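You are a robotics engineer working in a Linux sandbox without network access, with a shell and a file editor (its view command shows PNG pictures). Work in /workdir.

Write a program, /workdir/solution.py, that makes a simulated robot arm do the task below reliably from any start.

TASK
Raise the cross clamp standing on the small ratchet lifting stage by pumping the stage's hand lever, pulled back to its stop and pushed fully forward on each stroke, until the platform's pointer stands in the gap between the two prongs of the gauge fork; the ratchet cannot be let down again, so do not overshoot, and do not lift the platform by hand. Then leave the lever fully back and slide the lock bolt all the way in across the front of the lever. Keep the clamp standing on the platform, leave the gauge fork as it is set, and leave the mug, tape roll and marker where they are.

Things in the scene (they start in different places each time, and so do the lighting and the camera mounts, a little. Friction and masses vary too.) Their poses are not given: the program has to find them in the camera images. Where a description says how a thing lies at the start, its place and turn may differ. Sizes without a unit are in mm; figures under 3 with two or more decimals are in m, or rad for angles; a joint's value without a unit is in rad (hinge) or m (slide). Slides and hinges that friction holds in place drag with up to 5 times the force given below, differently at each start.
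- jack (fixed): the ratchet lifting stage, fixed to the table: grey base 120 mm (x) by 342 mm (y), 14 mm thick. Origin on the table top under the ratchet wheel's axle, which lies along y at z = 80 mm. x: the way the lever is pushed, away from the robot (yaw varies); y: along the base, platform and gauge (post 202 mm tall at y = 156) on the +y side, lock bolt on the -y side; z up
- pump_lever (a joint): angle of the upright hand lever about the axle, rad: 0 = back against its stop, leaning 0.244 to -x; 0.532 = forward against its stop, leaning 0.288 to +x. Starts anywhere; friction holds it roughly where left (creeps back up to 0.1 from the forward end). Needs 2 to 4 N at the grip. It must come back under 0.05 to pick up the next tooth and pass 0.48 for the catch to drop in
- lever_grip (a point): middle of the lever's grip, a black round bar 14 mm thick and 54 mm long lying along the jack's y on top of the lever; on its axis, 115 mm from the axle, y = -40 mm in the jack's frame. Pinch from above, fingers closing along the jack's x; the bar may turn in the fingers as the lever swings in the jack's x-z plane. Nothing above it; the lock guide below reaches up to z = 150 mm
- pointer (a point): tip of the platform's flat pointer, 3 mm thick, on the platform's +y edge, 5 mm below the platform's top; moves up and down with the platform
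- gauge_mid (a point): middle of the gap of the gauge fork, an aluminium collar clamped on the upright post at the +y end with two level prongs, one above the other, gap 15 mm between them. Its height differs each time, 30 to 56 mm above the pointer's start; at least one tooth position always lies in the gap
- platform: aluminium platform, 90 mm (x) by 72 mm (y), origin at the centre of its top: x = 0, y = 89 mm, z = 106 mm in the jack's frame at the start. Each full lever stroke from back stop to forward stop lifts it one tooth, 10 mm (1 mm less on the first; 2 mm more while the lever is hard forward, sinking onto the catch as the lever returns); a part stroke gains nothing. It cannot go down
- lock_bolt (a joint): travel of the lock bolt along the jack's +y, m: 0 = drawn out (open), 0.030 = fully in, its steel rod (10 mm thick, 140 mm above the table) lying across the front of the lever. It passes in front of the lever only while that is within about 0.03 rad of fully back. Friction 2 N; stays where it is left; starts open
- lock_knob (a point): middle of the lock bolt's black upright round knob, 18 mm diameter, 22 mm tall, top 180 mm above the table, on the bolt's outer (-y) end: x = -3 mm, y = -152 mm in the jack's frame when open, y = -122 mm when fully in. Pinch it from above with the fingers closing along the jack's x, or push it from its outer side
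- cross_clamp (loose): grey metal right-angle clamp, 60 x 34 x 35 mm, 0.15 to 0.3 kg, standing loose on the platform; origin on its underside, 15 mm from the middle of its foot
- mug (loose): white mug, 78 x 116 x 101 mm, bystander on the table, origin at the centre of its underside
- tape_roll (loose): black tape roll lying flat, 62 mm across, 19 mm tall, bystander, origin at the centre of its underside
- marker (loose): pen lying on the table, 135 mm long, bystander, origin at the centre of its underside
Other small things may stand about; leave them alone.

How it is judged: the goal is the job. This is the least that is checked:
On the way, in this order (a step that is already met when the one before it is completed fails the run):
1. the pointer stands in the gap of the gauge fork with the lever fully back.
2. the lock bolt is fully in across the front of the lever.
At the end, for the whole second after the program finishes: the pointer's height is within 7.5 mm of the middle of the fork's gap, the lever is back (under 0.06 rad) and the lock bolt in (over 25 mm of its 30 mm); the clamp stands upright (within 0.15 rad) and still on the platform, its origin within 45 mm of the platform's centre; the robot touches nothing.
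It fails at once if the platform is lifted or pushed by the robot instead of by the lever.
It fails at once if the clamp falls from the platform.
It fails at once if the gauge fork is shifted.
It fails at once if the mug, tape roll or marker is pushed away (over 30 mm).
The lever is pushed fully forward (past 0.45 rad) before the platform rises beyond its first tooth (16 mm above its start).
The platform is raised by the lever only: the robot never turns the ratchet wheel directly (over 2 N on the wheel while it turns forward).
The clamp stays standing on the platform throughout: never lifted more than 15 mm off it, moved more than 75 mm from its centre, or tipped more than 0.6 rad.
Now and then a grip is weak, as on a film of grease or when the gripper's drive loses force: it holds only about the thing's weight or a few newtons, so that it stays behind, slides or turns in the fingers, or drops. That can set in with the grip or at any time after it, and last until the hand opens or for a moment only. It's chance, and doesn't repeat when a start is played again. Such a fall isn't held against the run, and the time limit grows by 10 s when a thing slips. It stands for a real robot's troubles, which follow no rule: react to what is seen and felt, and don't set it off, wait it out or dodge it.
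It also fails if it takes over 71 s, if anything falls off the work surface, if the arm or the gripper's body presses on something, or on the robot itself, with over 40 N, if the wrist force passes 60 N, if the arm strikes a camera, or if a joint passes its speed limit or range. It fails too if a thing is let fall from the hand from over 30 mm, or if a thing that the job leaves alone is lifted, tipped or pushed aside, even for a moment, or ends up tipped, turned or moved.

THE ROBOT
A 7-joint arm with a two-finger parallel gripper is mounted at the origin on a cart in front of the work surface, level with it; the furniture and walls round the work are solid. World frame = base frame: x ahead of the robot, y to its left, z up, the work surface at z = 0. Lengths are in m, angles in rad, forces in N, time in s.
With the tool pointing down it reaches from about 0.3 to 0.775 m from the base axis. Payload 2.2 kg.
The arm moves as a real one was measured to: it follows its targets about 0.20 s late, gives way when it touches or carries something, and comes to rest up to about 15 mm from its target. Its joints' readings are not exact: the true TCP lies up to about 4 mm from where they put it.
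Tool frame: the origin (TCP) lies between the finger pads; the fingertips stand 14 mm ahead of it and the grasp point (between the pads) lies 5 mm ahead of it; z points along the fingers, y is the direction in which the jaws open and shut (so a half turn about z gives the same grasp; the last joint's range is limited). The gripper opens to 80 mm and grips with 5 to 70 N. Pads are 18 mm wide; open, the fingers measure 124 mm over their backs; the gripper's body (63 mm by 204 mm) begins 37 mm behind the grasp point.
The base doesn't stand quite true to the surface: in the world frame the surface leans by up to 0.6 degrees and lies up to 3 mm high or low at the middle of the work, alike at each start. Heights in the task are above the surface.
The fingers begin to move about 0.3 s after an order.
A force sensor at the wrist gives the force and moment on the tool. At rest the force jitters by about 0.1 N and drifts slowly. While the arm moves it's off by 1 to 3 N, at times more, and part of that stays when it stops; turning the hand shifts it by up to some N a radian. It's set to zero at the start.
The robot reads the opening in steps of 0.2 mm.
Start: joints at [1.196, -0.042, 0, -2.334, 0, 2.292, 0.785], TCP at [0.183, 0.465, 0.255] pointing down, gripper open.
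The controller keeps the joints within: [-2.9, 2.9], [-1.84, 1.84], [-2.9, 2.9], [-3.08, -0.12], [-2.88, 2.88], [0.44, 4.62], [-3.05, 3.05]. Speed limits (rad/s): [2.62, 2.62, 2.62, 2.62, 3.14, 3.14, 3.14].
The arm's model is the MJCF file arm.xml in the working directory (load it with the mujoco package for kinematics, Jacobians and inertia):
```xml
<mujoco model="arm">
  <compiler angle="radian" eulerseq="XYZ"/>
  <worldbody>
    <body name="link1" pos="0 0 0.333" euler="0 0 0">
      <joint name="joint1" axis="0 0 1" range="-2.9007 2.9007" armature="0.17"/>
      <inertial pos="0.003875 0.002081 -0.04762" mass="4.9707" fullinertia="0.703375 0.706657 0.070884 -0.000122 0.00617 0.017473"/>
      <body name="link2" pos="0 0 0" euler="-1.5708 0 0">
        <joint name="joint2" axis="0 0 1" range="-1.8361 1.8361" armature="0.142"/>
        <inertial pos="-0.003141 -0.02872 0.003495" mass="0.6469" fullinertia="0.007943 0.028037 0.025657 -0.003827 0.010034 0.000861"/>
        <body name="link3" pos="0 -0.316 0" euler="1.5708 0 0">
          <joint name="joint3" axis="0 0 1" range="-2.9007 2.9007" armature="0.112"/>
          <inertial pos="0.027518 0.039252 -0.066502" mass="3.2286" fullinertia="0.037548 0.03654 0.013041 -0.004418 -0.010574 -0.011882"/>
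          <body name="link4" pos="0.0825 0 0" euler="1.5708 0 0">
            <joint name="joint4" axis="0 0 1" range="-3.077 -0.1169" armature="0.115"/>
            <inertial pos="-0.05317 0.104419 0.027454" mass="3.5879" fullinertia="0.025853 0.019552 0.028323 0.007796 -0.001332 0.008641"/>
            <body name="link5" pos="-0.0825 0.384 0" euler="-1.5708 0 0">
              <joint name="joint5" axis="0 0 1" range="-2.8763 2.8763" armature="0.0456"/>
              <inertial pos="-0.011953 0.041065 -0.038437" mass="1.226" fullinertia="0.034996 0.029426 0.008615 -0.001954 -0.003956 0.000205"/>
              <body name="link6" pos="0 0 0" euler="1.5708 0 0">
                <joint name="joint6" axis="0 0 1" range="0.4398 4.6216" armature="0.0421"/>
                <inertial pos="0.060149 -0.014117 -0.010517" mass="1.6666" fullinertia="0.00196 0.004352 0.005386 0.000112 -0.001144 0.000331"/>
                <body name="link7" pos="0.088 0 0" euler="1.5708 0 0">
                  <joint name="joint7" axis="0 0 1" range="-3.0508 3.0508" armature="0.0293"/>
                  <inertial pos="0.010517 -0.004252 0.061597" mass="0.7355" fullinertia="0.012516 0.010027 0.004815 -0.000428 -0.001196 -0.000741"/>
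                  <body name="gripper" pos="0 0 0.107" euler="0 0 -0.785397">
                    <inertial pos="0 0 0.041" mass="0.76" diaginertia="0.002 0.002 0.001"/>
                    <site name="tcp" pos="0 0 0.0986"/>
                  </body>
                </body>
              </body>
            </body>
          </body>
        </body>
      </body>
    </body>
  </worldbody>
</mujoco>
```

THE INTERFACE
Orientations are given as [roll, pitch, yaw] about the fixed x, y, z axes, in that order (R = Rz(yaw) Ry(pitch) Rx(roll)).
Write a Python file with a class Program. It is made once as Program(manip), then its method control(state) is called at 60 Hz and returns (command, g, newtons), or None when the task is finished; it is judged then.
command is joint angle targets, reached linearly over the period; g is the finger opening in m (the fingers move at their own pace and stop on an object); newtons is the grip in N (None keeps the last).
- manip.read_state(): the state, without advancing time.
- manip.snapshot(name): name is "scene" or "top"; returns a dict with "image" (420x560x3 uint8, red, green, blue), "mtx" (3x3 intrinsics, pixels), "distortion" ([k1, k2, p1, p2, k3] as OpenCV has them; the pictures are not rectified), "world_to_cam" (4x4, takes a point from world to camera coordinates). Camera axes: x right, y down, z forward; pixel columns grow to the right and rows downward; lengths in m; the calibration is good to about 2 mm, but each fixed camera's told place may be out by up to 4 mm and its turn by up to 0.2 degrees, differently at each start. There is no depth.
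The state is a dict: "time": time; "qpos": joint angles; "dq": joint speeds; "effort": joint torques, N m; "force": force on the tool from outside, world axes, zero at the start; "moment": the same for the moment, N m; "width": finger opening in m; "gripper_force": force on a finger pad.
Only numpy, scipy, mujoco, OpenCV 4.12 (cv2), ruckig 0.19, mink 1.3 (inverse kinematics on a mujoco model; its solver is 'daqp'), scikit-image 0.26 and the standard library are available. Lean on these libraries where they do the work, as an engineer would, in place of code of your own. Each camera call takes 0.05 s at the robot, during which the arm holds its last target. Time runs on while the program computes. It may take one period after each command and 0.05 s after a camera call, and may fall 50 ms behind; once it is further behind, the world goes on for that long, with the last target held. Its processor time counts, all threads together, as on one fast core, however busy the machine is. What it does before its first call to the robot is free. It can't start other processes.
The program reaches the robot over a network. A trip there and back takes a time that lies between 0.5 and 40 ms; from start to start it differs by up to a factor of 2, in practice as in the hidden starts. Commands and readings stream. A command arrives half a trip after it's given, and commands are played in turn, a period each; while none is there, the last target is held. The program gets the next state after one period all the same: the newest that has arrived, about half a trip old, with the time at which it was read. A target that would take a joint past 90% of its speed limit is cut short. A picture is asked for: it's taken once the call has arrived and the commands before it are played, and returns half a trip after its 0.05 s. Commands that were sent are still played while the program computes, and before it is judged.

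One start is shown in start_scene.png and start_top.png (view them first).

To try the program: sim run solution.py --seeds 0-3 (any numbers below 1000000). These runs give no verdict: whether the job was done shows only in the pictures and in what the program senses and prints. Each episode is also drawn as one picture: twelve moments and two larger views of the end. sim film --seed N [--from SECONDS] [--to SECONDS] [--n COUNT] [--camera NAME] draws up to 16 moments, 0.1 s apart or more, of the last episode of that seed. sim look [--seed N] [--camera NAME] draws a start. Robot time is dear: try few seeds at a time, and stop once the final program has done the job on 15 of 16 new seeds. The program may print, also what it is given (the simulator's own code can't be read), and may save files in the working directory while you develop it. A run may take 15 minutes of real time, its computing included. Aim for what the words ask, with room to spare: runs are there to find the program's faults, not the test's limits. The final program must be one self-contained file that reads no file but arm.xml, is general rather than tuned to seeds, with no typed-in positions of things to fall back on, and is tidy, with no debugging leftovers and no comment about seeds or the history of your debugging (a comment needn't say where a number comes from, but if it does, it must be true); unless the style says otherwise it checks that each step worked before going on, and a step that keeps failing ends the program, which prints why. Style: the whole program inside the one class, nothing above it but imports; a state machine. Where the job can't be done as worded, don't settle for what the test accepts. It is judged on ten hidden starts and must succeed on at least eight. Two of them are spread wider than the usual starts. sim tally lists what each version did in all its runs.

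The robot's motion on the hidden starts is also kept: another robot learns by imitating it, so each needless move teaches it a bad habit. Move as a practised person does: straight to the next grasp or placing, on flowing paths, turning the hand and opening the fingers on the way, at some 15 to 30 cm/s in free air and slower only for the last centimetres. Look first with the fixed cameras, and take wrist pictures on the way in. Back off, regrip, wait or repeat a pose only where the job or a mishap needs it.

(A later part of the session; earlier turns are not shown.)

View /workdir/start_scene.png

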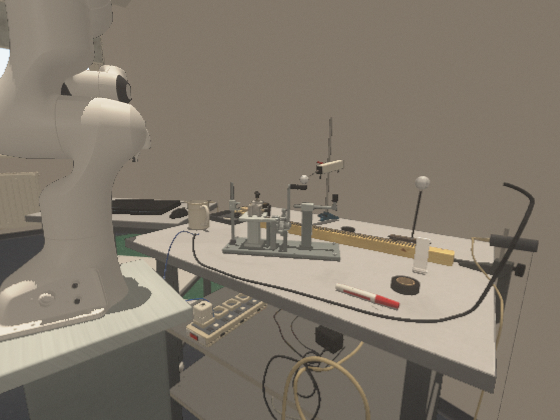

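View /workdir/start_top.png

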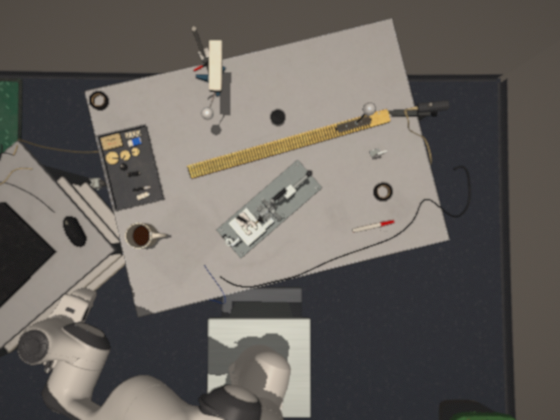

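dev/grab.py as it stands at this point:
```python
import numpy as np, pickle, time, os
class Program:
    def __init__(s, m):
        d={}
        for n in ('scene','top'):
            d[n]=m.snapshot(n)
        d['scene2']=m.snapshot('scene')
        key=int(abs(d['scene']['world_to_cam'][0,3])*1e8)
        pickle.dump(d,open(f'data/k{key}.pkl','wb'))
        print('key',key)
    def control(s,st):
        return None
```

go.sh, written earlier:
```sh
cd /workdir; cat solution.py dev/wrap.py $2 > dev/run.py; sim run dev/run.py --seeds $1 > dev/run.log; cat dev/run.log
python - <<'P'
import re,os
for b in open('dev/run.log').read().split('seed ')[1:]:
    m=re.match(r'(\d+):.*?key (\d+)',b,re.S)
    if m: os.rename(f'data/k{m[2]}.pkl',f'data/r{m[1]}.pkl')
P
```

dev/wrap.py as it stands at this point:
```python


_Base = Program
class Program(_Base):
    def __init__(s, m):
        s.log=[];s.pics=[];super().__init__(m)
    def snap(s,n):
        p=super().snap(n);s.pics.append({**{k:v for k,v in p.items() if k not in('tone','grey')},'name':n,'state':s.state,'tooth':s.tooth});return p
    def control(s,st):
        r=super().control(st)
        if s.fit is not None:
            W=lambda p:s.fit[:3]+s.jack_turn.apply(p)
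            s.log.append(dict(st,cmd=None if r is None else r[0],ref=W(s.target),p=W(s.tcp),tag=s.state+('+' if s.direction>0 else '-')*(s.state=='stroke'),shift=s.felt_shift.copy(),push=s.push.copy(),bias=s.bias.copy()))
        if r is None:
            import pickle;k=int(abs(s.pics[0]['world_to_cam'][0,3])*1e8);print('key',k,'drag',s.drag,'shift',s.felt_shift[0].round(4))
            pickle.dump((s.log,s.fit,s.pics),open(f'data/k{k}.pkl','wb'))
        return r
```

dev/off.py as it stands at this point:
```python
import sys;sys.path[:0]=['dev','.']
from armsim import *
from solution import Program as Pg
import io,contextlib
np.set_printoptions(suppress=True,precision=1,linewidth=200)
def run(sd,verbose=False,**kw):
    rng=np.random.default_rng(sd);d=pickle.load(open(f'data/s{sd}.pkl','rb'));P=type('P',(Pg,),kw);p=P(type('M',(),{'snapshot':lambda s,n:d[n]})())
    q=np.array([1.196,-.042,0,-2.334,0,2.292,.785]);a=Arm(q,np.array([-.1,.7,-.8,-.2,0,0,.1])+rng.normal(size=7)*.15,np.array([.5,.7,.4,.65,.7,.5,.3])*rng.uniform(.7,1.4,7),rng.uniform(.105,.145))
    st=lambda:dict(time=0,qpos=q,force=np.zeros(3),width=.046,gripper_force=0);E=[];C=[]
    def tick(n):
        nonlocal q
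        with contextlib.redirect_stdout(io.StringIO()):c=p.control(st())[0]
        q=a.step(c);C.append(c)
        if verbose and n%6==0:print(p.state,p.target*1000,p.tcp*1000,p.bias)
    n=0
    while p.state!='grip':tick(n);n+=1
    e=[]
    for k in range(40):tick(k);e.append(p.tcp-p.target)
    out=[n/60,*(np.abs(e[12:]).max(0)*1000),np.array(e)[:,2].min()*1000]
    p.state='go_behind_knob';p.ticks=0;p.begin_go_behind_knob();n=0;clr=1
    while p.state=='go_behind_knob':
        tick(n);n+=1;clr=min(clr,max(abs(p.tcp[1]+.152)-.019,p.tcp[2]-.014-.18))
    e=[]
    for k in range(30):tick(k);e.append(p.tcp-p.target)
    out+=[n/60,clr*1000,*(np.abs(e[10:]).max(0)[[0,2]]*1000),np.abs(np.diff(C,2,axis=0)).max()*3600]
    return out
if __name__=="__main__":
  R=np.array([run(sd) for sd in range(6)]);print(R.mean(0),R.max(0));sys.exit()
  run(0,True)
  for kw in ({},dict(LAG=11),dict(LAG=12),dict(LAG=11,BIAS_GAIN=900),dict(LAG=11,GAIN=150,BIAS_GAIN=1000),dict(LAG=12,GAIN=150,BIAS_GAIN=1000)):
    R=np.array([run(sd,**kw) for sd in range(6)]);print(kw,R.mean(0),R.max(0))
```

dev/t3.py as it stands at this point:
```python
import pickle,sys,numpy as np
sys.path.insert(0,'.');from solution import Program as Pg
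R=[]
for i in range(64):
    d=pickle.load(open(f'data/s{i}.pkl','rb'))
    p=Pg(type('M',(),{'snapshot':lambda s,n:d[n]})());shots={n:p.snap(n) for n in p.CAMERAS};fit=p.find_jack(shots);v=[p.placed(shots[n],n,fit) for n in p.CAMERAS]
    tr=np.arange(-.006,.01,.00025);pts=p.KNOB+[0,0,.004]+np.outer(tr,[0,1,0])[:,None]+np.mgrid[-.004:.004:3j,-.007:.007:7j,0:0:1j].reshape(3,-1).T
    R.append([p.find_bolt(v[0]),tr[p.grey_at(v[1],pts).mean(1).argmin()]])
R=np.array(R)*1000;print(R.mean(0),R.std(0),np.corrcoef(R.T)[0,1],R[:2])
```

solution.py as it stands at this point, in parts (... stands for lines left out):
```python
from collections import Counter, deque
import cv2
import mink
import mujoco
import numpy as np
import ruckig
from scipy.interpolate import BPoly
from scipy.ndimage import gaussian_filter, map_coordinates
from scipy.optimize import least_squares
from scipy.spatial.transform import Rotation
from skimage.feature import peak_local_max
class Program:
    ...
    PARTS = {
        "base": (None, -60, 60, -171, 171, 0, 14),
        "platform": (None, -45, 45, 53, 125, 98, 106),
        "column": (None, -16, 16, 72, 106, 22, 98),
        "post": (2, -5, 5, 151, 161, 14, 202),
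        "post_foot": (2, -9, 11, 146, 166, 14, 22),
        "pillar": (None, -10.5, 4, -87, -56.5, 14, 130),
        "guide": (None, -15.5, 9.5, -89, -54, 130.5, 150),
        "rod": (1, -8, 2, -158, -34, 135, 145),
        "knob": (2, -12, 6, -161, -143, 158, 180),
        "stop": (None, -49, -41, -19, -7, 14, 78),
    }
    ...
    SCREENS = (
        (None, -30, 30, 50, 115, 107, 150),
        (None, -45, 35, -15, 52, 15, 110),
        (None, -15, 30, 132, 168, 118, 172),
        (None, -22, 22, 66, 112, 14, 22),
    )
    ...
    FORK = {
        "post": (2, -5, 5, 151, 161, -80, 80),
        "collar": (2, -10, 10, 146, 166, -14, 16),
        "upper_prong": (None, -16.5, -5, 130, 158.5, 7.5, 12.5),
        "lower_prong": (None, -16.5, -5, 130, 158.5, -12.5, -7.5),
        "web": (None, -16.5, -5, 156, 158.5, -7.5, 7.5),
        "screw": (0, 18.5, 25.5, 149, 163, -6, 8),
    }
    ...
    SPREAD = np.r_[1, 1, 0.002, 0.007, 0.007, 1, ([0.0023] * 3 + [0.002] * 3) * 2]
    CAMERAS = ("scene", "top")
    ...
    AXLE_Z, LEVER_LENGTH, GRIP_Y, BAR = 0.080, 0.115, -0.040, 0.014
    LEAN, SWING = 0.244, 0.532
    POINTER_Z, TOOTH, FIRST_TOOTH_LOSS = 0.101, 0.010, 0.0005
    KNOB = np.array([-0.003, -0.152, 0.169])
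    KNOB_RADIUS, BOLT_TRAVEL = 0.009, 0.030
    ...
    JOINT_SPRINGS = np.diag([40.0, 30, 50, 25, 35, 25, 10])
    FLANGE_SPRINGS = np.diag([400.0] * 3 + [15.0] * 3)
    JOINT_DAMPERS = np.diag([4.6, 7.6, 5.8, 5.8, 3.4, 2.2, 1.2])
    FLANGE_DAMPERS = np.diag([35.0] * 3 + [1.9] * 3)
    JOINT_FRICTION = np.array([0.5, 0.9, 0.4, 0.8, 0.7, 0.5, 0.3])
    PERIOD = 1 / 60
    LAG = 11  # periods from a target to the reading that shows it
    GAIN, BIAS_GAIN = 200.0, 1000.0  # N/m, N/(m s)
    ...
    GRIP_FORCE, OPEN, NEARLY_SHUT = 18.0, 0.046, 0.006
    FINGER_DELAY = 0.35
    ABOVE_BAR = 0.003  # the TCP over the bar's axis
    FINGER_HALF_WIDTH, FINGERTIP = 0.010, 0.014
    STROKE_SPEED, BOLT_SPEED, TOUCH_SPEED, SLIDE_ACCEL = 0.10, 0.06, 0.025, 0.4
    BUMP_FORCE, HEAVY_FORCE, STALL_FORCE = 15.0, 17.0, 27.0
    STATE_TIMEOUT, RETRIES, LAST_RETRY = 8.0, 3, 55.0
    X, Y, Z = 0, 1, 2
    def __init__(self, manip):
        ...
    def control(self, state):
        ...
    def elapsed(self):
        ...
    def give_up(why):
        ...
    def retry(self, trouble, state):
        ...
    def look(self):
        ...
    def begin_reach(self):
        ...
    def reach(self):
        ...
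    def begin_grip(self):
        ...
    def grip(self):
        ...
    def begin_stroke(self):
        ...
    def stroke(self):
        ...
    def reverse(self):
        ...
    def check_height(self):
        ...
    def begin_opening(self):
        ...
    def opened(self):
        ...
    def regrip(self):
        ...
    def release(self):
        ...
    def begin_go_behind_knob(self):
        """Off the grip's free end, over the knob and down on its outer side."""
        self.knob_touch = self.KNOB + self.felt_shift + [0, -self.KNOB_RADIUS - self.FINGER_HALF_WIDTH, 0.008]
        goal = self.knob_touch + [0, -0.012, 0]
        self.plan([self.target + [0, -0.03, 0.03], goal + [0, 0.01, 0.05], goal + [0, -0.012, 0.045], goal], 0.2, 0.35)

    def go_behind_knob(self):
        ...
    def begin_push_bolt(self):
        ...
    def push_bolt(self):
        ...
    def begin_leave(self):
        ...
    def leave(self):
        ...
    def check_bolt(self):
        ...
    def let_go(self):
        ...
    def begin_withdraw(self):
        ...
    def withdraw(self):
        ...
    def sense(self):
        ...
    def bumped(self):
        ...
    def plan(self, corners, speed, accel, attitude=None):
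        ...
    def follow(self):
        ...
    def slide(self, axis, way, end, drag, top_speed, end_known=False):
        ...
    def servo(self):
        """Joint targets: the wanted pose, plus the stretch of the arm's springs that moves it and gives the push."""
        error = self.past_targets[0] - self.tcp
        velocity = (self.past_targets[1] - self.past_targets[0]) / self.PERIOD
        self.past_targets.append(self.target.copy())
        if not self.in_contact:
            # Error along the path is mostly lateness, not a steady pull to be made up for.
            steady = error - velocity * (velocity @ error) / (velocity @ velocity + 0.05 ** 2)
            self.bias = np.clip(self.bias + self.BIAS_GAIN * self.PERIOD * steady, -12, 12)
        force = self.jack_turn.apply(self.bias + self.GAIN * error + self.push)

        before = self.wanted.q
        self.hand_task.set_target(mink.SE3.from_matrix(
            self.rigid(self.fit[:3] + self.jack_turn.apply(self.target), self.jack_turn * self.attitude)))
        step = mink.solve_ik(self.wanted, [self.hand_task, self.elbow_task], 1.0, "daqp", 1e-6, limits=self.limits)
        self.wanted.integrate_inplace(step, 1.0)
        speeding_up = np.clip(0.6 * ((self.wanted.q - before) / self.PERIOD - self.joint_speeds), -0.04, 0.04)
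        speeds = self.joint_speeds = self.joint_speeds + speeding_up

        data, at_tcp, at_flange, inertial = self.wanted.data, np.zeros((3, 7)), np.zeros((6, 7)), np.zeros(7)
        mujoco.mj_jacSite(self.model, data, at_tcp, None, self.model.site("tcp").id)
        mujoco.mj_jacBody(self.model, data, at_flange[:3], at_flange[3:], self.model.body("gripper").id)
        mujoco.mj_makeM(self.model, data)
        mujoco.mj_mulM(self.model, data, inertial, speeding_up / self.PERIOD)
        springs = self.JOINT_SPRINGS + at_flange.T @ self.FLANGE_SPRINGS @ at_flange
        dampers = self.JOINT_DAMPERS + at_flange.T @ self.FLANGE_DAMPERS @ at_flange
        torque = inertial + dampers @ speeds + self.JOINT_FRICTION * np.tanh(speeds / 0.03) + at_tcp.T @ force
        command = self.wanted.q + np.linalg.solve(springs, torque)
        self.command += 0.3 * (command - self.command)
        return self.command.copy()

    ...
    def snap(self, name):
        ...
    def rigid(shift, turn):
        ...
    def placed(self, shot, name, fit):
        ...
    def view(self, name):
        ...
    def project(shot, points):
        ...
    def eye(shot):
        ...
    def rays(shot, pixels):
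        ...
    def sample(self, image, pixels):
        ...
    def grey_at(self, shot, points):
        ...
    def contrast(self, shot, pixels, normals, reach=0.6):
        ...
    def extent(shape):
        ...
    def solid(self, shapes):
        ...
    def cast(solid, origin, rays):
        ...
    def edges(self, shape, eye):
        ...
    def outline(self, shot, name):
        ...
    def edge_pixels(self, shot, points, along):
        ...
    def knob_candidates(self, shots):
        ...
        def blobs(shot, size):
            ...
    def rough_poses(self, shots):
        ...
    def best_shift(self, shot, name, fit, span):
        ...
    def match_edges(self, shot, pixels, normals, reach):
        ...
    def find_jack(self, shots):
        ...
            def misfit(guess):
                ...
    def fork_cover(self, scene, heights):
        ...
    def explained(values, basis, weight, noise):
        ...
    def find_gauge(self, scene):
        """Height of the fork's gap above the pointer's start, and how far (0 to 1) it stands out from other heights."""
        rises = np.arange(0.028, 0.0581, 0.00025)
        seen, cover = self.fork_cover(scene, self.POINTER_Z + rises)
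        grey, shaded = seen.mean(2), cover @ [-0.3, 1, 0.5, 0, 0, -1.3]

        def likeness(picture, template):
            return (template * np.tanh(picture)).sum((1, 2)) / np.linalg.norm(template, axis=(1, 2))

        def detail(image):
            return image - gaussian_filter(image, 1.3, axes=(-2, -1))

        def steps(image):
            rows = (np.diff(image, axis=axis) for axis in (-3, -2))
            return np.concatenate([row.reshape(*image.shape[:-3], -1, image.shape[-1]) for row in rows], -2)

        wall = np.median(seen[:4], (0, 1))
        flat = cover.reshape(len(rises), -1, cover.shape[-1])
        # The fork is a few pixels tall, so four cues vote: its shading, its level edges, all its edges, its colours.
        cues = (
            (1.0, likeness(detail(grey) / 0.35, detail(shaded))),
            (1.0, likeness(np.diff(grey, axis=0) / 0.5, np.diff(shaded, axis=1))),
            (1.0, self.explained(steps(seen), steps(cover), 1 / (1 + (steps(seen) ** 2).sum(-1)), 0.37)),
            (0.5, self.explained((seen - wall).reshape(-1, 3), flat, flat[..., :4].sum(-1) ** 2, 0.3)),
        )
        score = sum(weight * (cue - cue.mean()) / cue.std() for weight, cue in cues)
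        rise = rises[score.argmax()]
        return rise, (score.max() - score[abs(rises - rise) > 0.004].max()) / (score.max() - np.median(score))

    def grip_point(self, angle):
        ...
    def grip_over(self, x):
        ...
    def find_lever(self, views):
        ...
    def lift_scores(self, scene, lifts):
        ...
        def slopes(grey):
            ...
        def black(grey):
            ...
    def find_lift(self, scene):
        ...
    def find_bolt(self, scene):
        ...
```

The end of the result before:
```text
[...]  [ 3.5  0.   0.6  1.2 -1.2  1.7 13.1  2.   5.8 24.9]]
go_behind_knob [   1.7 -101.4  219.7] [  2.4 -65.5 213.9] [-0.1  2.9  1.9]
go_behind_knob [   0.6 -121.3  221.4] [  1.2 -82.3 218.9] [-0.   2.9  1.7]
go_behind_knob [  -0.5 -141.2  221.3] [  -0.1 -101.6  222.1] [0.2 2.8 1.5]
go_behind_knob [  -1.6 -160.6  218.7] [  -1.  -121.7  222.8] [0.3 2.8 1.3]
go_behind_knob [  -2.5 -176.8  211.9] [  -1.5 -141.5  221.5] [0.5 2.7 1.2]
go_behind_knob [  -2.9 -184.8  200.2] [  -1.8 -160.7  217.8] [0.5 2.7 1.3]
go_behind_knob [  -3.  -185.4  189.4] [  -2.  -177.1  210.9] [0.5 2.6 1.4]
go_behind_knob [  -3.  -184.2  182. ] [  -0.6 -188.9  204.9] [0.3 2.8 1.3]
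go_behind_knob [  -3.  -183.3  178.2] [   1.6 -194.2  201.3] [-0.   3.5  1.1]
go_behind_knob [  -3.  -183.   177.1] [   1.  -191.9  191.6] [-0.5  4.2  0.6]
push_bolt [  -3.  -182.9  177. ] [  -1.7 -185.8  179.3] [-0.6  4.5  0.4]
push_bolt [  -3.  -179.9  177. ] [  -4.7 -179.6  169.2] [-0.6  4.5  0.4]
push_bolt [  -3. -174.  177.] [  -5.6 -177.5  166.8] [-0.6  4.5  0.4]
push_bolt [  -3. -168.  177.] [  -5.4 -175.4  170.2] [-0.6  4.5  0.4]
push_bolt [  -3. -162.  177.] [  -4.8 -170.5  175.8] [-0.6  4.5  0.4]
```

```bash
cd /workdir; export OMP_NUM_THREADS=1 OPENBLAS_NUM_THREADS=1
python - <<'E'
s=open('solution.py').read()
def rep(a,b):
    global s
    assert s.count(a)==1,a
    s=s.replace(a,b)
rep("np.clip(0.6 * ((self.wanted.q - before) / self.PERIOD - self.joint_speeds), -0.04, 0.04)","0.6 * ((self.wanted.q - before) / self.PERIOD - self.joint_speeds)")
rep("inertial, speeding_up / self.PERIOD)","inertial, np.clip(speeding_up / self.PERIOD, -3, 3))")
rep("goal], 0.2, 0.35)","goal], 0.2, 0.3)")
open('solution.py','w').write(s)
E
python - <<'E'
import sys;sys.path.insert(0,'dev')
from off import *
R=np.array([run(sd) for sd in range(14)]);print(R.mean(0),R.max(0),R.min(0),sep='\n')
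E
bash dev/go.sh 100-107 | grep -vE 'platform is up|drawn'; python dev/audit.py 100 101 102 103 104 105 106 107
```

View /workdir/pics/z.png

```text
[ 3.4  0.6  1.   1.  -0.9  1.8 11.9  1.   1.1 20.1]
[ 3.8  1.3  2.3  2.3  0.6  1.8 12.5  2.1  2.  34.9]
[ 3.1  0.   0.2  0.2 -2.5  1.8 11.   0.5  0.3 12.8]
seed 100: ran (28.72 s, 0.35 s of it while the program computed)
  peaks (forces smoothed over 0.04 s; joint_speed as a share of its limit): {'wrist_N': 14.68, 'joint_speed': 0.39}
  printed:
    The gap is 55.5 mm above the pointer: 6 strokes.
    Done: tooth 6, lever back, bolt in 28 mm.
    key 39881731 drag {-1: np.float64(2.872695480400545), 1: np.float64(3.4657383796066434)} shift -0.0018
seed 101: ran (28.72 s, 0.33 s of it while the program computed)
  peaks (forces smoothed over 0.04 s; joint_speed as a share of its limit): {'wrist_N': 15.54, 'joint_speed': 0.48}
  printed:
    The gap is 54.8 mm above the pointer: 6 strokes.
    Done: tooth 6, lever back, bolt in 32 mm.
    key 40887768 drag {-1: np.float64(5.528298349923561), 1: np.float64(6.024127757355541)} shift -0.0051
seed 102: ran (20.04 s, 0.35 s of it while the program computed)
  peaks (forces smoothed over 0.04 s; joint_speed as a share of its limit): {'wrist_N': 16.23, 'joint_speed': 0.45}
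  printed:
    The gap is 33.8 mm above the pointer: 3 strokes.
    Done: tooth 3, lever back, bolt in 28 mm.
    key 39763703 drag {-1: np.float64(5.450260268066076), 1: np.float64(6.363716213755192)} shift -0.0032
seed 103: ran (25.87 s, 0.34 s of it while the program computed)
  peaks (forces smoothed over 0.04 s; joint_speed as a share of its limit): {'wrist_N': 15.14, 'joint_speed': 0.39}
  printed:
    The gap is 53.3 mm above the pointer: 5 strokes.
    Done: tooth 5, lever back, bolt in 29 mm.
    key 40574405 drag {-1: np.float64(5.493680843763979), 1: np.float64(6.381066261187188)} shift -0.0012
seed 104: ran (25.49 s, 0.28 s of it while the program computed)
  peaks (forces smoothed over 0.04 s; joint_speed as a share of its limit): {'wrist_N': 14.41, 'joint_speed': 0.56}
  printed:
    The gap is 48.0 mm above the pointer: 5 strokes.
    Done: tooth 5, lever back, bolt in 31 mm.
    key 39164650 drag {-1: np.float64(3.5740348537541995), 1: np.float64(4.477225069063176)} shift -0.0022
seed 105: ran (23.35 s, 0.32 s of it while the program computed)
  peaks (forces smoothed over 0.04 s; joint_speed as a share of its limit): {'wrist_N': 13.06, 'joint_speed': 0.41}
  printed:
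    The gap is 42.8 mm above the pointer: 4 strokes.
    Done: tooth 4, lever back, bolt in 28 mm.
    key 41555033 drag {-1: np.float64(3.5283888916112778), 1: np.float64(4.303477588821734)} shift -0.0051
seed 106: ran (23.2 s, 0.28 s of it while the program computed)
  peaks (forces smoothed over 0.04 s; joint_speed as a share of its limit): {'wrist_N': 12.86, 'joint_speed': 0.42}
  printed:
    The gap is 37.3 mm above the pointer: 4 strokes.
    Done: tooth 4, lever back, bolt in 30 mm.
    key 40342720 drag {-1: np.float64(4.281163245682466), 1: np.float64(4.992368765421173)} shift -0.0056
seed 107: ran (22.83 s, 0.31 s of it while the program computed)
  peaks (forces smoothed over 0.04 s; joint_speed as a share of its limit): {'wrist_N': 15.9, 'joint_speed': 0.53}
  printed:
    The gap is 34.8 mm above the pointer: 4 strokes.
    Done: tooth 4, lever back, bolt in 30 mm.
    key 40099061 drag {-1: np.float64(6.4243740894928685), 1: np.float64(6.913245024111095)} shift -0.0036
8 run
100 yaw 15 w 13.6 15.3 gF 17.9 dz 1.9 5.3 y 0.4 span 61.5 bolt [  -5.4 -137.7  175.4] gauge 55.5 (0.77) off 3.8 9.0(0.63/0.12) 20.0(0.71/0.14) 29.8(0.69/0.12) 39.3(0.63/0.16) 49.8(0.56/0.15) 59.3(0.54/0.12)
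101 yaw 37 w 13.6 13.9 gF 17.9 dz 3.0 5.9 y 0.8 span 61.7 bolt [  -8.8 -142.6  175.1] gauge 54.8 (0.67) off 6.3 10.0(0.61/0.10) 20.5(0.49/0.14) 30.8(0.57/0.13) 40.8(0.53/0.12) 51.8(0.53/0.16) 61.0(0.49/0.13)
102 yaw 23 w 13.6 14.6 gF 17.9 dz 3.7 6.5 y 0.4 span 61.8 bolt [  -6.6 -140.6  175.4] gauge 33.8 (0.73) off -4.0 9.5(0.83/0.15) 20.0(0.79/0.10) 29.8(0.79/0.09)
103 yaw 15 w 13.6 15.3 gF 18.0 dz 3.2 6.1 y 0.4 span 61.6 bolt [  -4.9 -141.7  175.2] gauge 53.3 (0.84) off -3.7 9.0(0.67/0.06) 19.8(0.69/0.05) 29.5(0.62/0.04) 39.5(0.65/0.04) 49.5(0.54/0.09)
104 yaw 42 w 13.6 14.6 gF 18.0 dz 2.0 5.3 y 0.4 span 61.5 bolt [  -6.2 -141.5  175.1] gauge 48.0 (0.94) off 1.8 9.5(0.62/0.15) 19.0(0.57/0.17) 28.8(0.53/0.15) 37.8(0.51/0.20) 49.8(0.55/0.12)
105 yaw 22 w 13.6 14.6 gF 17.9 dz 1.6 5.2 y 0.4 span 61.5 bolt [  -8.6 -143.1  175.2] gauge 42.8 (0.91) off -3.0 9.5(0.79/0.05) 19.3(0.71/0.06) 30.0(0.77/0.05) 39.8(0.72/0.09)
106 yaw 28 w 13.6 15.3 gF 18.0 dz 1.9 5.7 y 1.0 span 61.7 bolt [  -9.1 -141.3  174.6] gauge 37.3 (0.63) off 2.3 9.3(0.59/0.08) 19.8(0.62/0.07) 29.0(0.62/0.10) 39.5(0.57/0.09)
107 yaw 40 w 13.6 15.3 gF 17.9 dz 3.4 6.3 y 0.5 span 61.7 bolt [  -7.4 -138.   175.1] gauge 34.8 (0.77) off 5.8 9.8(0.75/0.11) 20.0(0.78/0.06) 30.0(0.83/0.02) 40.5(0.76/0.05)
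{1: (9.44, 8), 2: (19.78, 8), 3: (29.69, 8), 4: (39.57, 7), 5: (50.19, 4), 6: (60.13, 2)}
```

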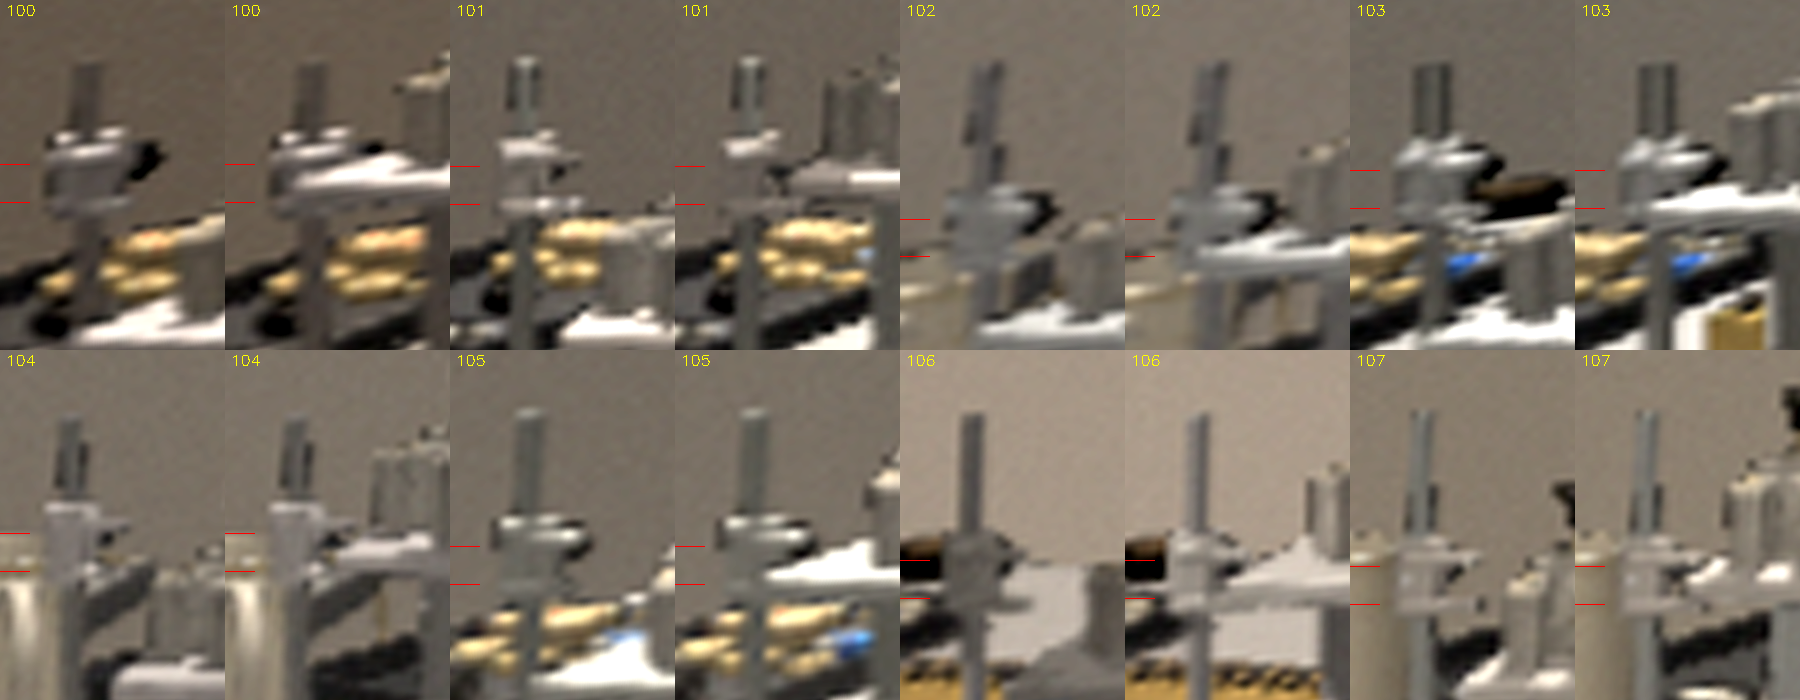

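```bash
cd /workdir; sim run solution.py --seeds 108-115 | tee dev/final.log | grep -vE 'printed'; awk 'length>120' solution.py; sim tally | tail -12
```

```text
seed 108: ran (24.99 s, 0.29 s of it while the program computed)
  peaks (forces smoothed over 0.04 s; joint_speed as a share of its limit): {'wrist_N': 13.53, 'joint_speed': 0.46}
    The gap is 45.0 mm above the pointer: 5 strokes.
    7.5 s: the platform is up 9.5 mm, tooth 1.
    10.3 s: the platform is up 19.5 mm, tooth 2.
    13.1 s: the platform is up 29.5 mm, tooth 3.
    15.8 s: the platform is up 39.5 mm, tooth 4.
    18.5 s: the platform is up 50.0 mm, tooth 5.
    Done: tooth 5, lever back, bolt in 28 mm.
seed 109: ran (19.2 s, 0.29 s of it while the program computed)
  peaks (forces smoothed over 0.04 s; joint_speed as a share of its limit): {'wrist_N': 16.58, 'joint_speed': 0.49}
    The gap is 32.2 mm above the pointer: 3 strokes.
    7.5 s: the platform is up 10.0 mm, tooth 1.
    10.3 s: the platform is up 19.5 mm, tooth 2.
    13.0 s: the platform is up 29.5 mm, tooth 3.
    Done: tooth 3, lever back, bolt in 28 mm.
seed 110: ran (25.63 s, 0.3 s of it while the program computed)
  peaks (forces smoothed over 0.04 s; joint_speed as a share of its limit): {'wrist_N': 14.08, 'joint_speed': 0.49}
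    The gap is 45.5 mm above the pointer: 5 strokes.
    8.1 s: the platform is up 9.0 mm, tooth 1.
    10.9 s: the platform is up 18.5 mm, tooth 2.
    13.7 s: the platform is up 29.0 mm, tooth 3.
    16.5 s: the platform is up 38.0 mm, tooth 4.
    19.3 s: the platform is up 48.5 mm, tooth 5.
    Done: tooth 5, lever back, bolt in 29 mm.
seed 111: ran (26.5 s, 0.53 s of it while the program computed)
  peaks (forces smoothed over 0.04 s; joint_speed as a share of its limit): {'wrist_N': 16.34, 'joint_speed': 0.47}
    0.0 s: the gauge fork could not be read; trying again.
    The gap is 50.0 mm above the pointer: 5 strokes.
    9.3 s: the platform is up 9.5 mm, tooth 1.
    12.1 s: the platform is up 19.5 mm, tooth 2.
    14.8 s: the platform is up 29.0 mm, tooth 3.
    17.5 s: the platform is up 39.5 mm, tooth 4.
    20.2 s: the platform is up 49.5 mm, tooth 5.
    Done: tooth 5, lever back, bolt in 28 mm.
seed 112: ran (25.91 s, 0.28 s of it while the program computed)
  peaks (forces smoothed over 0.04 s; joint_speed as a share of its limit): {'wrist_N': 14.76, 'joint_speed': 0.45}
    The gap is 49.3 mm above the pointer: 5 strokes.
    8.4 s: the platform is up 9.0 mm, tooth 1.
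    11.2 s: the platform is up 20.0 mm, tooth 2.
    14.0 s: the platform is up 29.5 mm, tooth 3.
    16.8 s: the platform is up 40.0 mm, tooth 4.
    19.6 s: the platform is up 50.0 mm, tooth 5.
    Done: tooth 5, lever back, bolt in 28 mm.
seed 113: ran (23.38 s, 0.27 s of it while the program computed)
  peaks (forces smoothed over 0.04 s; joint_speed as a share of its limit): {'wrist_N': 15.28, 'joint_speed': 0.46}
    The gap is 35.5 mm above the pointer: 4 strokes.
    9.0 s: the platform is up 9.5 mm, tooth 1.
    11.7 s: the platform is up 20.0 mm, tooth 2.
    14.5 s: the platform is up 30.5 mm, tooth 3.
    17.2 s: the platform is up 40.5 mm, tooth 4.
    Done: tooth 4, lever back, bolt in 30 mm.
seed 114: ran (25.3 s, 0.32 s of it while the program computed)
  peaks (forces smoothed over 0.04 s; joint_speed as a share of its limit): {'wrist_N': 15.75, 'joint_speed': 0.41}
    The gap is 50.3 mm above the pointer: 5 strokes.
    7.9 s: the platform is up 9.5 mm, tooth 1.
    10.6 s: the platform is up 19.5 mm, tooth 2.
    13.4 s: the platform is up 30.0 mm, tooth 3.
    16.1 s: the platform is up 40.0 mm, tooth 4.
    18.9 s: the platform is up 50.0 mm, tooth 5.
    Done: tooth 5, lever back, bolt in 30 mm.
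seed 115: ran (23.25 s, 0.33 s of it while the program computed)
  peaks (forces smoothed over 0.04 s; joint_speed as a share of its limit): {'wrist_N': 14.12, 'joint_speed': 0.47}
    The gap is 40.8 mm above the pointer: 4 strokes.
    8.6 s: the platform is up 10.0 mm, tooth 1.
    11.3 s: the platform is up 20.5 mm, tooth 2.
    14.0 s: the platform is up 31.0 mm, tooth 3.
    16.8 s: the platform is up 41.0 mm, tooth 4.
    Done: tooth 4, lever back, bolt in 28 mm.
seed 108 drawn, picture: /workdir/pics/film_94_108.png
seed 109 drawn, picture: /workdir/pics/film_94_109.png
seed 110 drawn, picture: /workdir/pics/film_94_110.png
seed 111 drawn, picture: /workdir/pics/film_94_111.png
seed 112 drawn, picture: /workdir/pics/film_94_112.png
seed 113 drawn, picture: /workdir/pics/film_94_113.png
seed 114 drawn, picture: /workdir/pics/film_94_114.png
seed 115 drawn, picture: /workdir/pics/film_94_115.png
8 run
version 1, dev/grab.py: 2 runs, on seeds 0-1; peak wrist force 0 N, highest fall 0 mm, largest shift of a thing to be left alone 0 mm
version 2, dev/grab.py: 64 runs, on seeds 0-63; peak wrist force 0 N, highest fall 0 mm, largest shift of a thing to be left alone 0 mm
version 3, dev/run_probe.py: 2 runs, on seeds 0-1; peak wrist force 27 N, highest fall 0 mm, largest shift of a thing to be left alone 0 mm
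version 4, dev/run.py: 2 runs, on seeds 0-1; peak wrist force 16 N, highest fall 0 mm, largest shift of a thing to be left alone 0 mm
version 5, dev/run.py: 6 runs, on seeds 2-7; peak wrist force 18 N, highest fall 0 mm, largest shift of a thing to be left alone 0 mm
version 6, dev/run.py: 1 runs, on seeds 8; peak wrist force 17 N, highest fall 0 mm, largest shift of a thing to be left alone 0 mm
version 7, dev/run.py: 1 runs, on seeds 15; peak wrist force 29 N, highest fall 0 mm, largest shift of a thing to be left alone 0 mm
version 8, dev/run.py: 8 runs, on seeds 100-107; peak wrist force 16 N, highest fall 0 mm, largest shift of a thing to be left alone 0 mm
version 9, solution.py as it stands: 8 runs, on seeds 108-115; peak wrist force 17 N, highest fall 0 mm, largest shift of a thing to be left alone 0 mm
```

```bash
cd /workdir; export OMP_NUM_THREADS=1 OPENBLAS_NUM_THREADS=1
sim run dev/grab.py --seeds 108-115 > dev/grab.log; python - <<'E'
import re,os
for s,k in re.findall(r'seed (\d+):.*?key (\d+)',open('dev/grab.log').read(),re.S): os.rename(f'data/k{k}.pkl',f'data/s{s}.pkl')
E
cat > dev/t6.py <<'E'
import pickle,cv2,numpy as np,sys
src=open('solution.py').read().replace("        rise = rises[score.argmax()]","        self.dbg=rises,cues,score\n        rise = rises[score.argmax()]")
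ns={};exec(src,ns);Pg=ns['Program'];A=[]
for sd in sys.argv[1:]:
    d=pickle.load(open(f'data/s{sd}.pkl','rb'));p=Pg(type('M',(),{'snapshot':lambda s,n:d[n]})());shots={n:p.snap(n) for n in p.CAMERAS};p.fit=p.find_jack(shots);v=p.view('scene');g,m=p.find_gauge(v)
    r,cues,sc=p.dbg;print(sd,g,m,[round(r[c.argmax()]*1000,1) for _,c in cues])
    Y,Z=np.meshgrid(np.arange(300)*-.00025+.185,np.arange(480)*-.00025+.21);u=p.project(v,np.stack([Y*0-.012,Y,Z],-1)).astype(np.float32)
    im=np.clip((cv2.remap(v['image'],u,None,cv2.INTER_NEAREST)-20.)*1.4,0,255).astype(np.uint8)
    for z in(-7.5,7.5):im[int((210-101-g*1000-z)*4),:30]=(255,0,0)
    pl=np.full((480,150,3),255,np.uint8)
    for c,col in zip([c for _,c in cues]+[sc],((255,0,0),(0,160,0),(0,0,255),(200,160,0),(0,0,0))):cv2.polylines(pl,[np.c_[60+25*(c-c.mean())/c.std(),(109-r*1000)*4].astype(np.int32)],0,col)
    cv2.putText(im,sd,(5,15),0,.5,(255,255,0));A.append(np.hstack([im,pl]))
cv2.imwrite('pics/z.png',np.vstack([np.hstack(A[i:i+4]) for i in range(0,len(A),4)])[:,:,::-1])
E
python dev/t6.py 108 109 110 111 112 113 114 115
```

View /workdir/pics/z.png

View /workdir/pics/film_94_111.png

```text
108 0.04500000000000001 0.7856647119988224 [np.float64(45.0), np.float64(45.5), np.float64(45.0), np.float64(45.0)]
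109 0.03225 0.7060756250408868 [np.float64(32.5), np.float64(32.5), np.float64(32.0), np.float64(32.5)]
110 0.04550000000000001 0.8298059727924014 [np.float64(44.8), np.float64(44.5), np.float64(45.8), np.float64(46.3)]
111 0.05050000000000002 0.08408644033819491 [np.float64(30.0), np.float64(30.0), np.float64(50.8), np.float64(50.8)]
112 0.049250000000000016 0.7877942831373177 [np.float64(49.3), np.float64(49.0), np.float64(49.5), np.float64(48.5)]
113 0.035500000000000004 0.7525449229172005 [np.float64(35.0), np.float64(35.5), np.float64(35.5), np.float64(33.2)]
114 0.05025000000000002 0.7215183589289356 [np.float64(50.8), np.float64(50.3), np.float64(50.0), np.float64(50.3)]
115 0.04075000000000001 0.8873786767106187 [np.float64(40.0), np.float64(40.8), np.float64(41.0), np.float64(40.3)]
```

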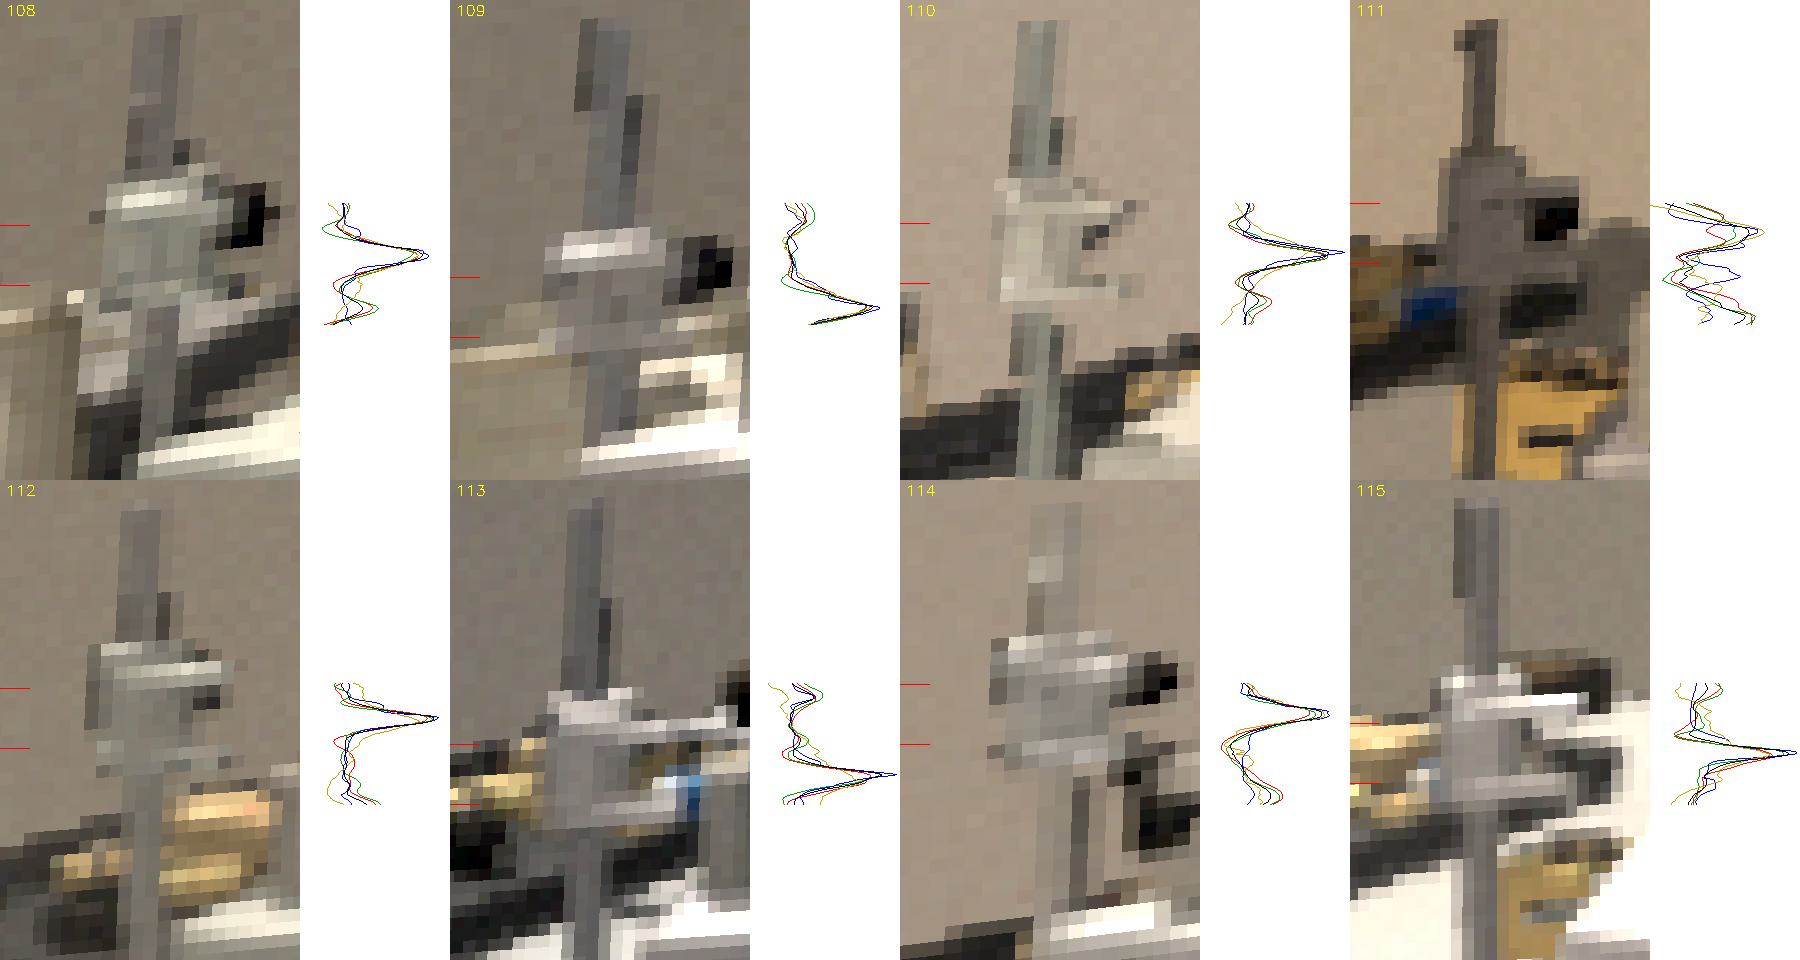

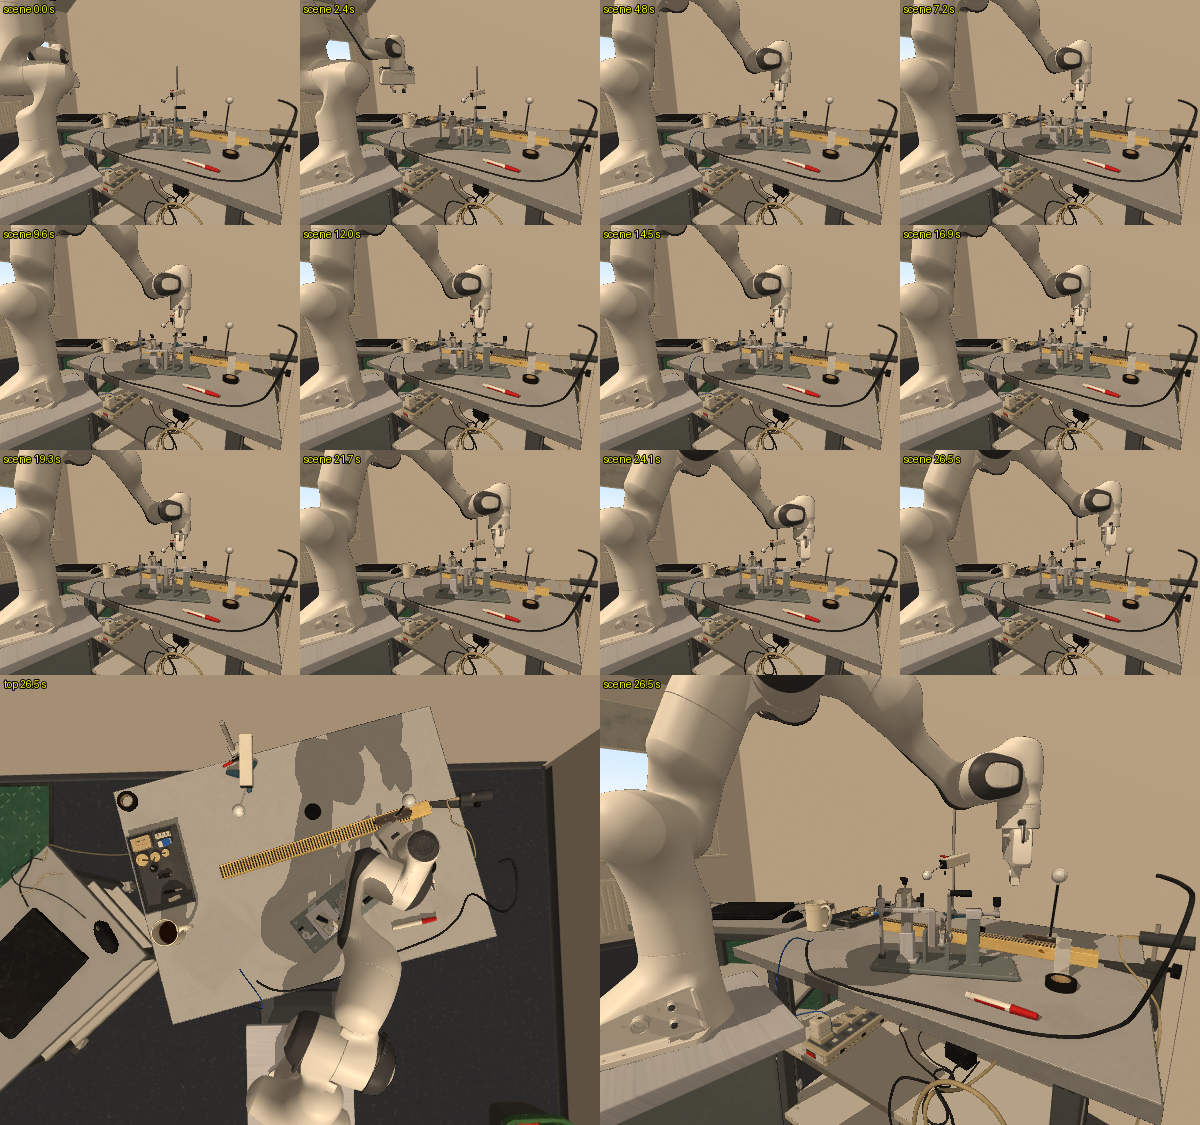

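```bash
cd /workdir; export OMP_NUM_THREADS=1 OPENBLAS_NUM_THREADS=1
python - <<'E'
s=open('solution.py').read()
def rep(a,b):
    global s
    assert s.count(a)==1,a
    s=s.replace(a,b)
rep('''        grey, shaded = seen.mean(2), cover @ [-0.3, 1, 0.5, 0, 0, -1.3]

        def likeness(picture, template):
            return (template * np.tanh(picture)).sum((1, 2)) / np.linalg.norm(template, axis=(1, 2))
''','''        grey = seen.mean(2)
        in_light, in_shadow = [-0.3, 1, 0.5, 0, 0, -1.3], [-1, -0.7, -0.9, -1, 0, -2]  # each face against the wall
        drawn = np.stack([cover @ in_light, cover @ in_shadow])

        def likeness(picture, templates):
            return ((templates * np.tanh(picture)).sum((2, 3)) / np.linalg.norm(templates, axis=(2, 3))).max(0)
''')
rep("detail(shaded)","detail(drawn)");rep("np.diff(shaded, axis=1)","np.diff(drawn, axis=2)")
open('dev/cand.py','w').write(s)
E
cat > dev/t7.py <<'E'
import pickle,numpy as np,sys,itertools
np.set_printoptions(suppress=True,precision=2,linewidth=200)
D={i:pickle.load(open(f'data/s{i}.pkl','rb')) for i in [*range(64),*range(108,116)]}
for i in range(100,108):
    pics=pickle.load(open(f'data/r{i}.pkl','rb'))[2];D[i]={'scene':pics[0],'top':pics[1]}
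fits={};ref={}
for f in ('solution.py','dev/cand.py'):
    ns={};exec(open(f).read().replace("        rise = rises[score.argmax()]","        self.dbg=rises,cues,score\n        rise = rises[score.argmax()]"),ns);C={}
    for i,d in D.items():
        p=ns['Program'](type('M',(),{'snapshot':lambda s,n:d[n]})())
        if i not in fits:fits[i]=p.find_jack({n:p.snap(n) for n in p.CAMERAS})
        p.fit=fits[i];g,m=p.find_gauge(p.view('scene'));ref.setdefault(i,g);r=p.dbg[0];C[i]=np.array([(c-c.mean())/c.std() for _,c in p.dbg[1]])
    for w in ((1,1,1,.5),(1,1,1,1),(1,1,1.5,1),(1,1,2,1),(1,1,1.5,1.5)):
        M=[];Dv=[];H=[]
        for i,c in C.items():
            s=np.array(w)@c;near=abs(r-ref[i])<=.004;M.append((s[near].max()-s[~near].max())/(s.max()-np.median(s)));Dv.append((r[s.argmax()]-ref[i])*1000);H.append(r[s.argmax()]*1000)
        o=np.argsort(M)[:5];print(f,w,np.array(M)[o],np.array(list(C))[o],'shift',np.round([np.mean(Dv),np.min(Dv),np.max(Dv)],2),round(min(H),1),round(max(H),1))
E
python dev/t7.py
```

```text
solution.py (1, 1, 1, 0.5) [0.08 0.46 0.5  0.55 0.59] [111  34  50  12  63] shift [0. 0. 0.] 29.8 55.8
solution.py (1, 1, 1, 1) [0.29 0.49 0.5  0.59 0.59] [111  50  34  63  12] shift [ 0.02 -0.25  1.  ] 29.8 55.8
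solution.py (1, 1, 1.5, 1) [0.36 0.45 0.51 0.58 0.6 ] [111  34  50  12  23] shift [ 0.02 -0.25  1.  ] 29.8 55.5
solution.py (1, 1, 2, 1) [0.41 0.42 0.49 0.57 0.6 ] [ 34 111  50  12  23] shift [ 0.02 -0.25  1.  ] 29.8 55.5
solution.py (1, 1, 1.5, 1.5) [0.47 0.49 0.49 0.58 0.61] [111  34  50  23  12] shift [ 0.01 -0.25  1.  ] 29.8 55.5
dev/cand.py (1, 1, 1, 0.5) [-0.73  0.59  0.6   0.6   0.63] [111  34  63  46  50] shift [-0.09 -8.5   0.25] 29.8 55.8
dev/cand.py (1, 1, 1, 1) [-0.24  0.59  0.61  0.62  0.62] [111  63 106  46  34] shift [-0.1  -8.75  0.25] 29.8 55.8
dev/cand.py (1, 1, 1.5, 1) [-0.01  0.55  0.6   0.62  0.62] [111  34  46 106  50] shift [-0.09 -8.75  1.  ] 29.8 55.8
dev/cand.py (1, 1, 2, 1) [0.13 0.5  0.58 0.6  0.62] [111  34  50  46 106] shift [ 0.01 -0.25  1.  ] 29.8 55.5
dev/cand.py (1, 1, 1.5, 1.5) [0.32 0.58 0.6  0.6  0.61] [111  34  50 106  46] shift [ 0.01 -0.25  1.  ] 29.8 55.8
```

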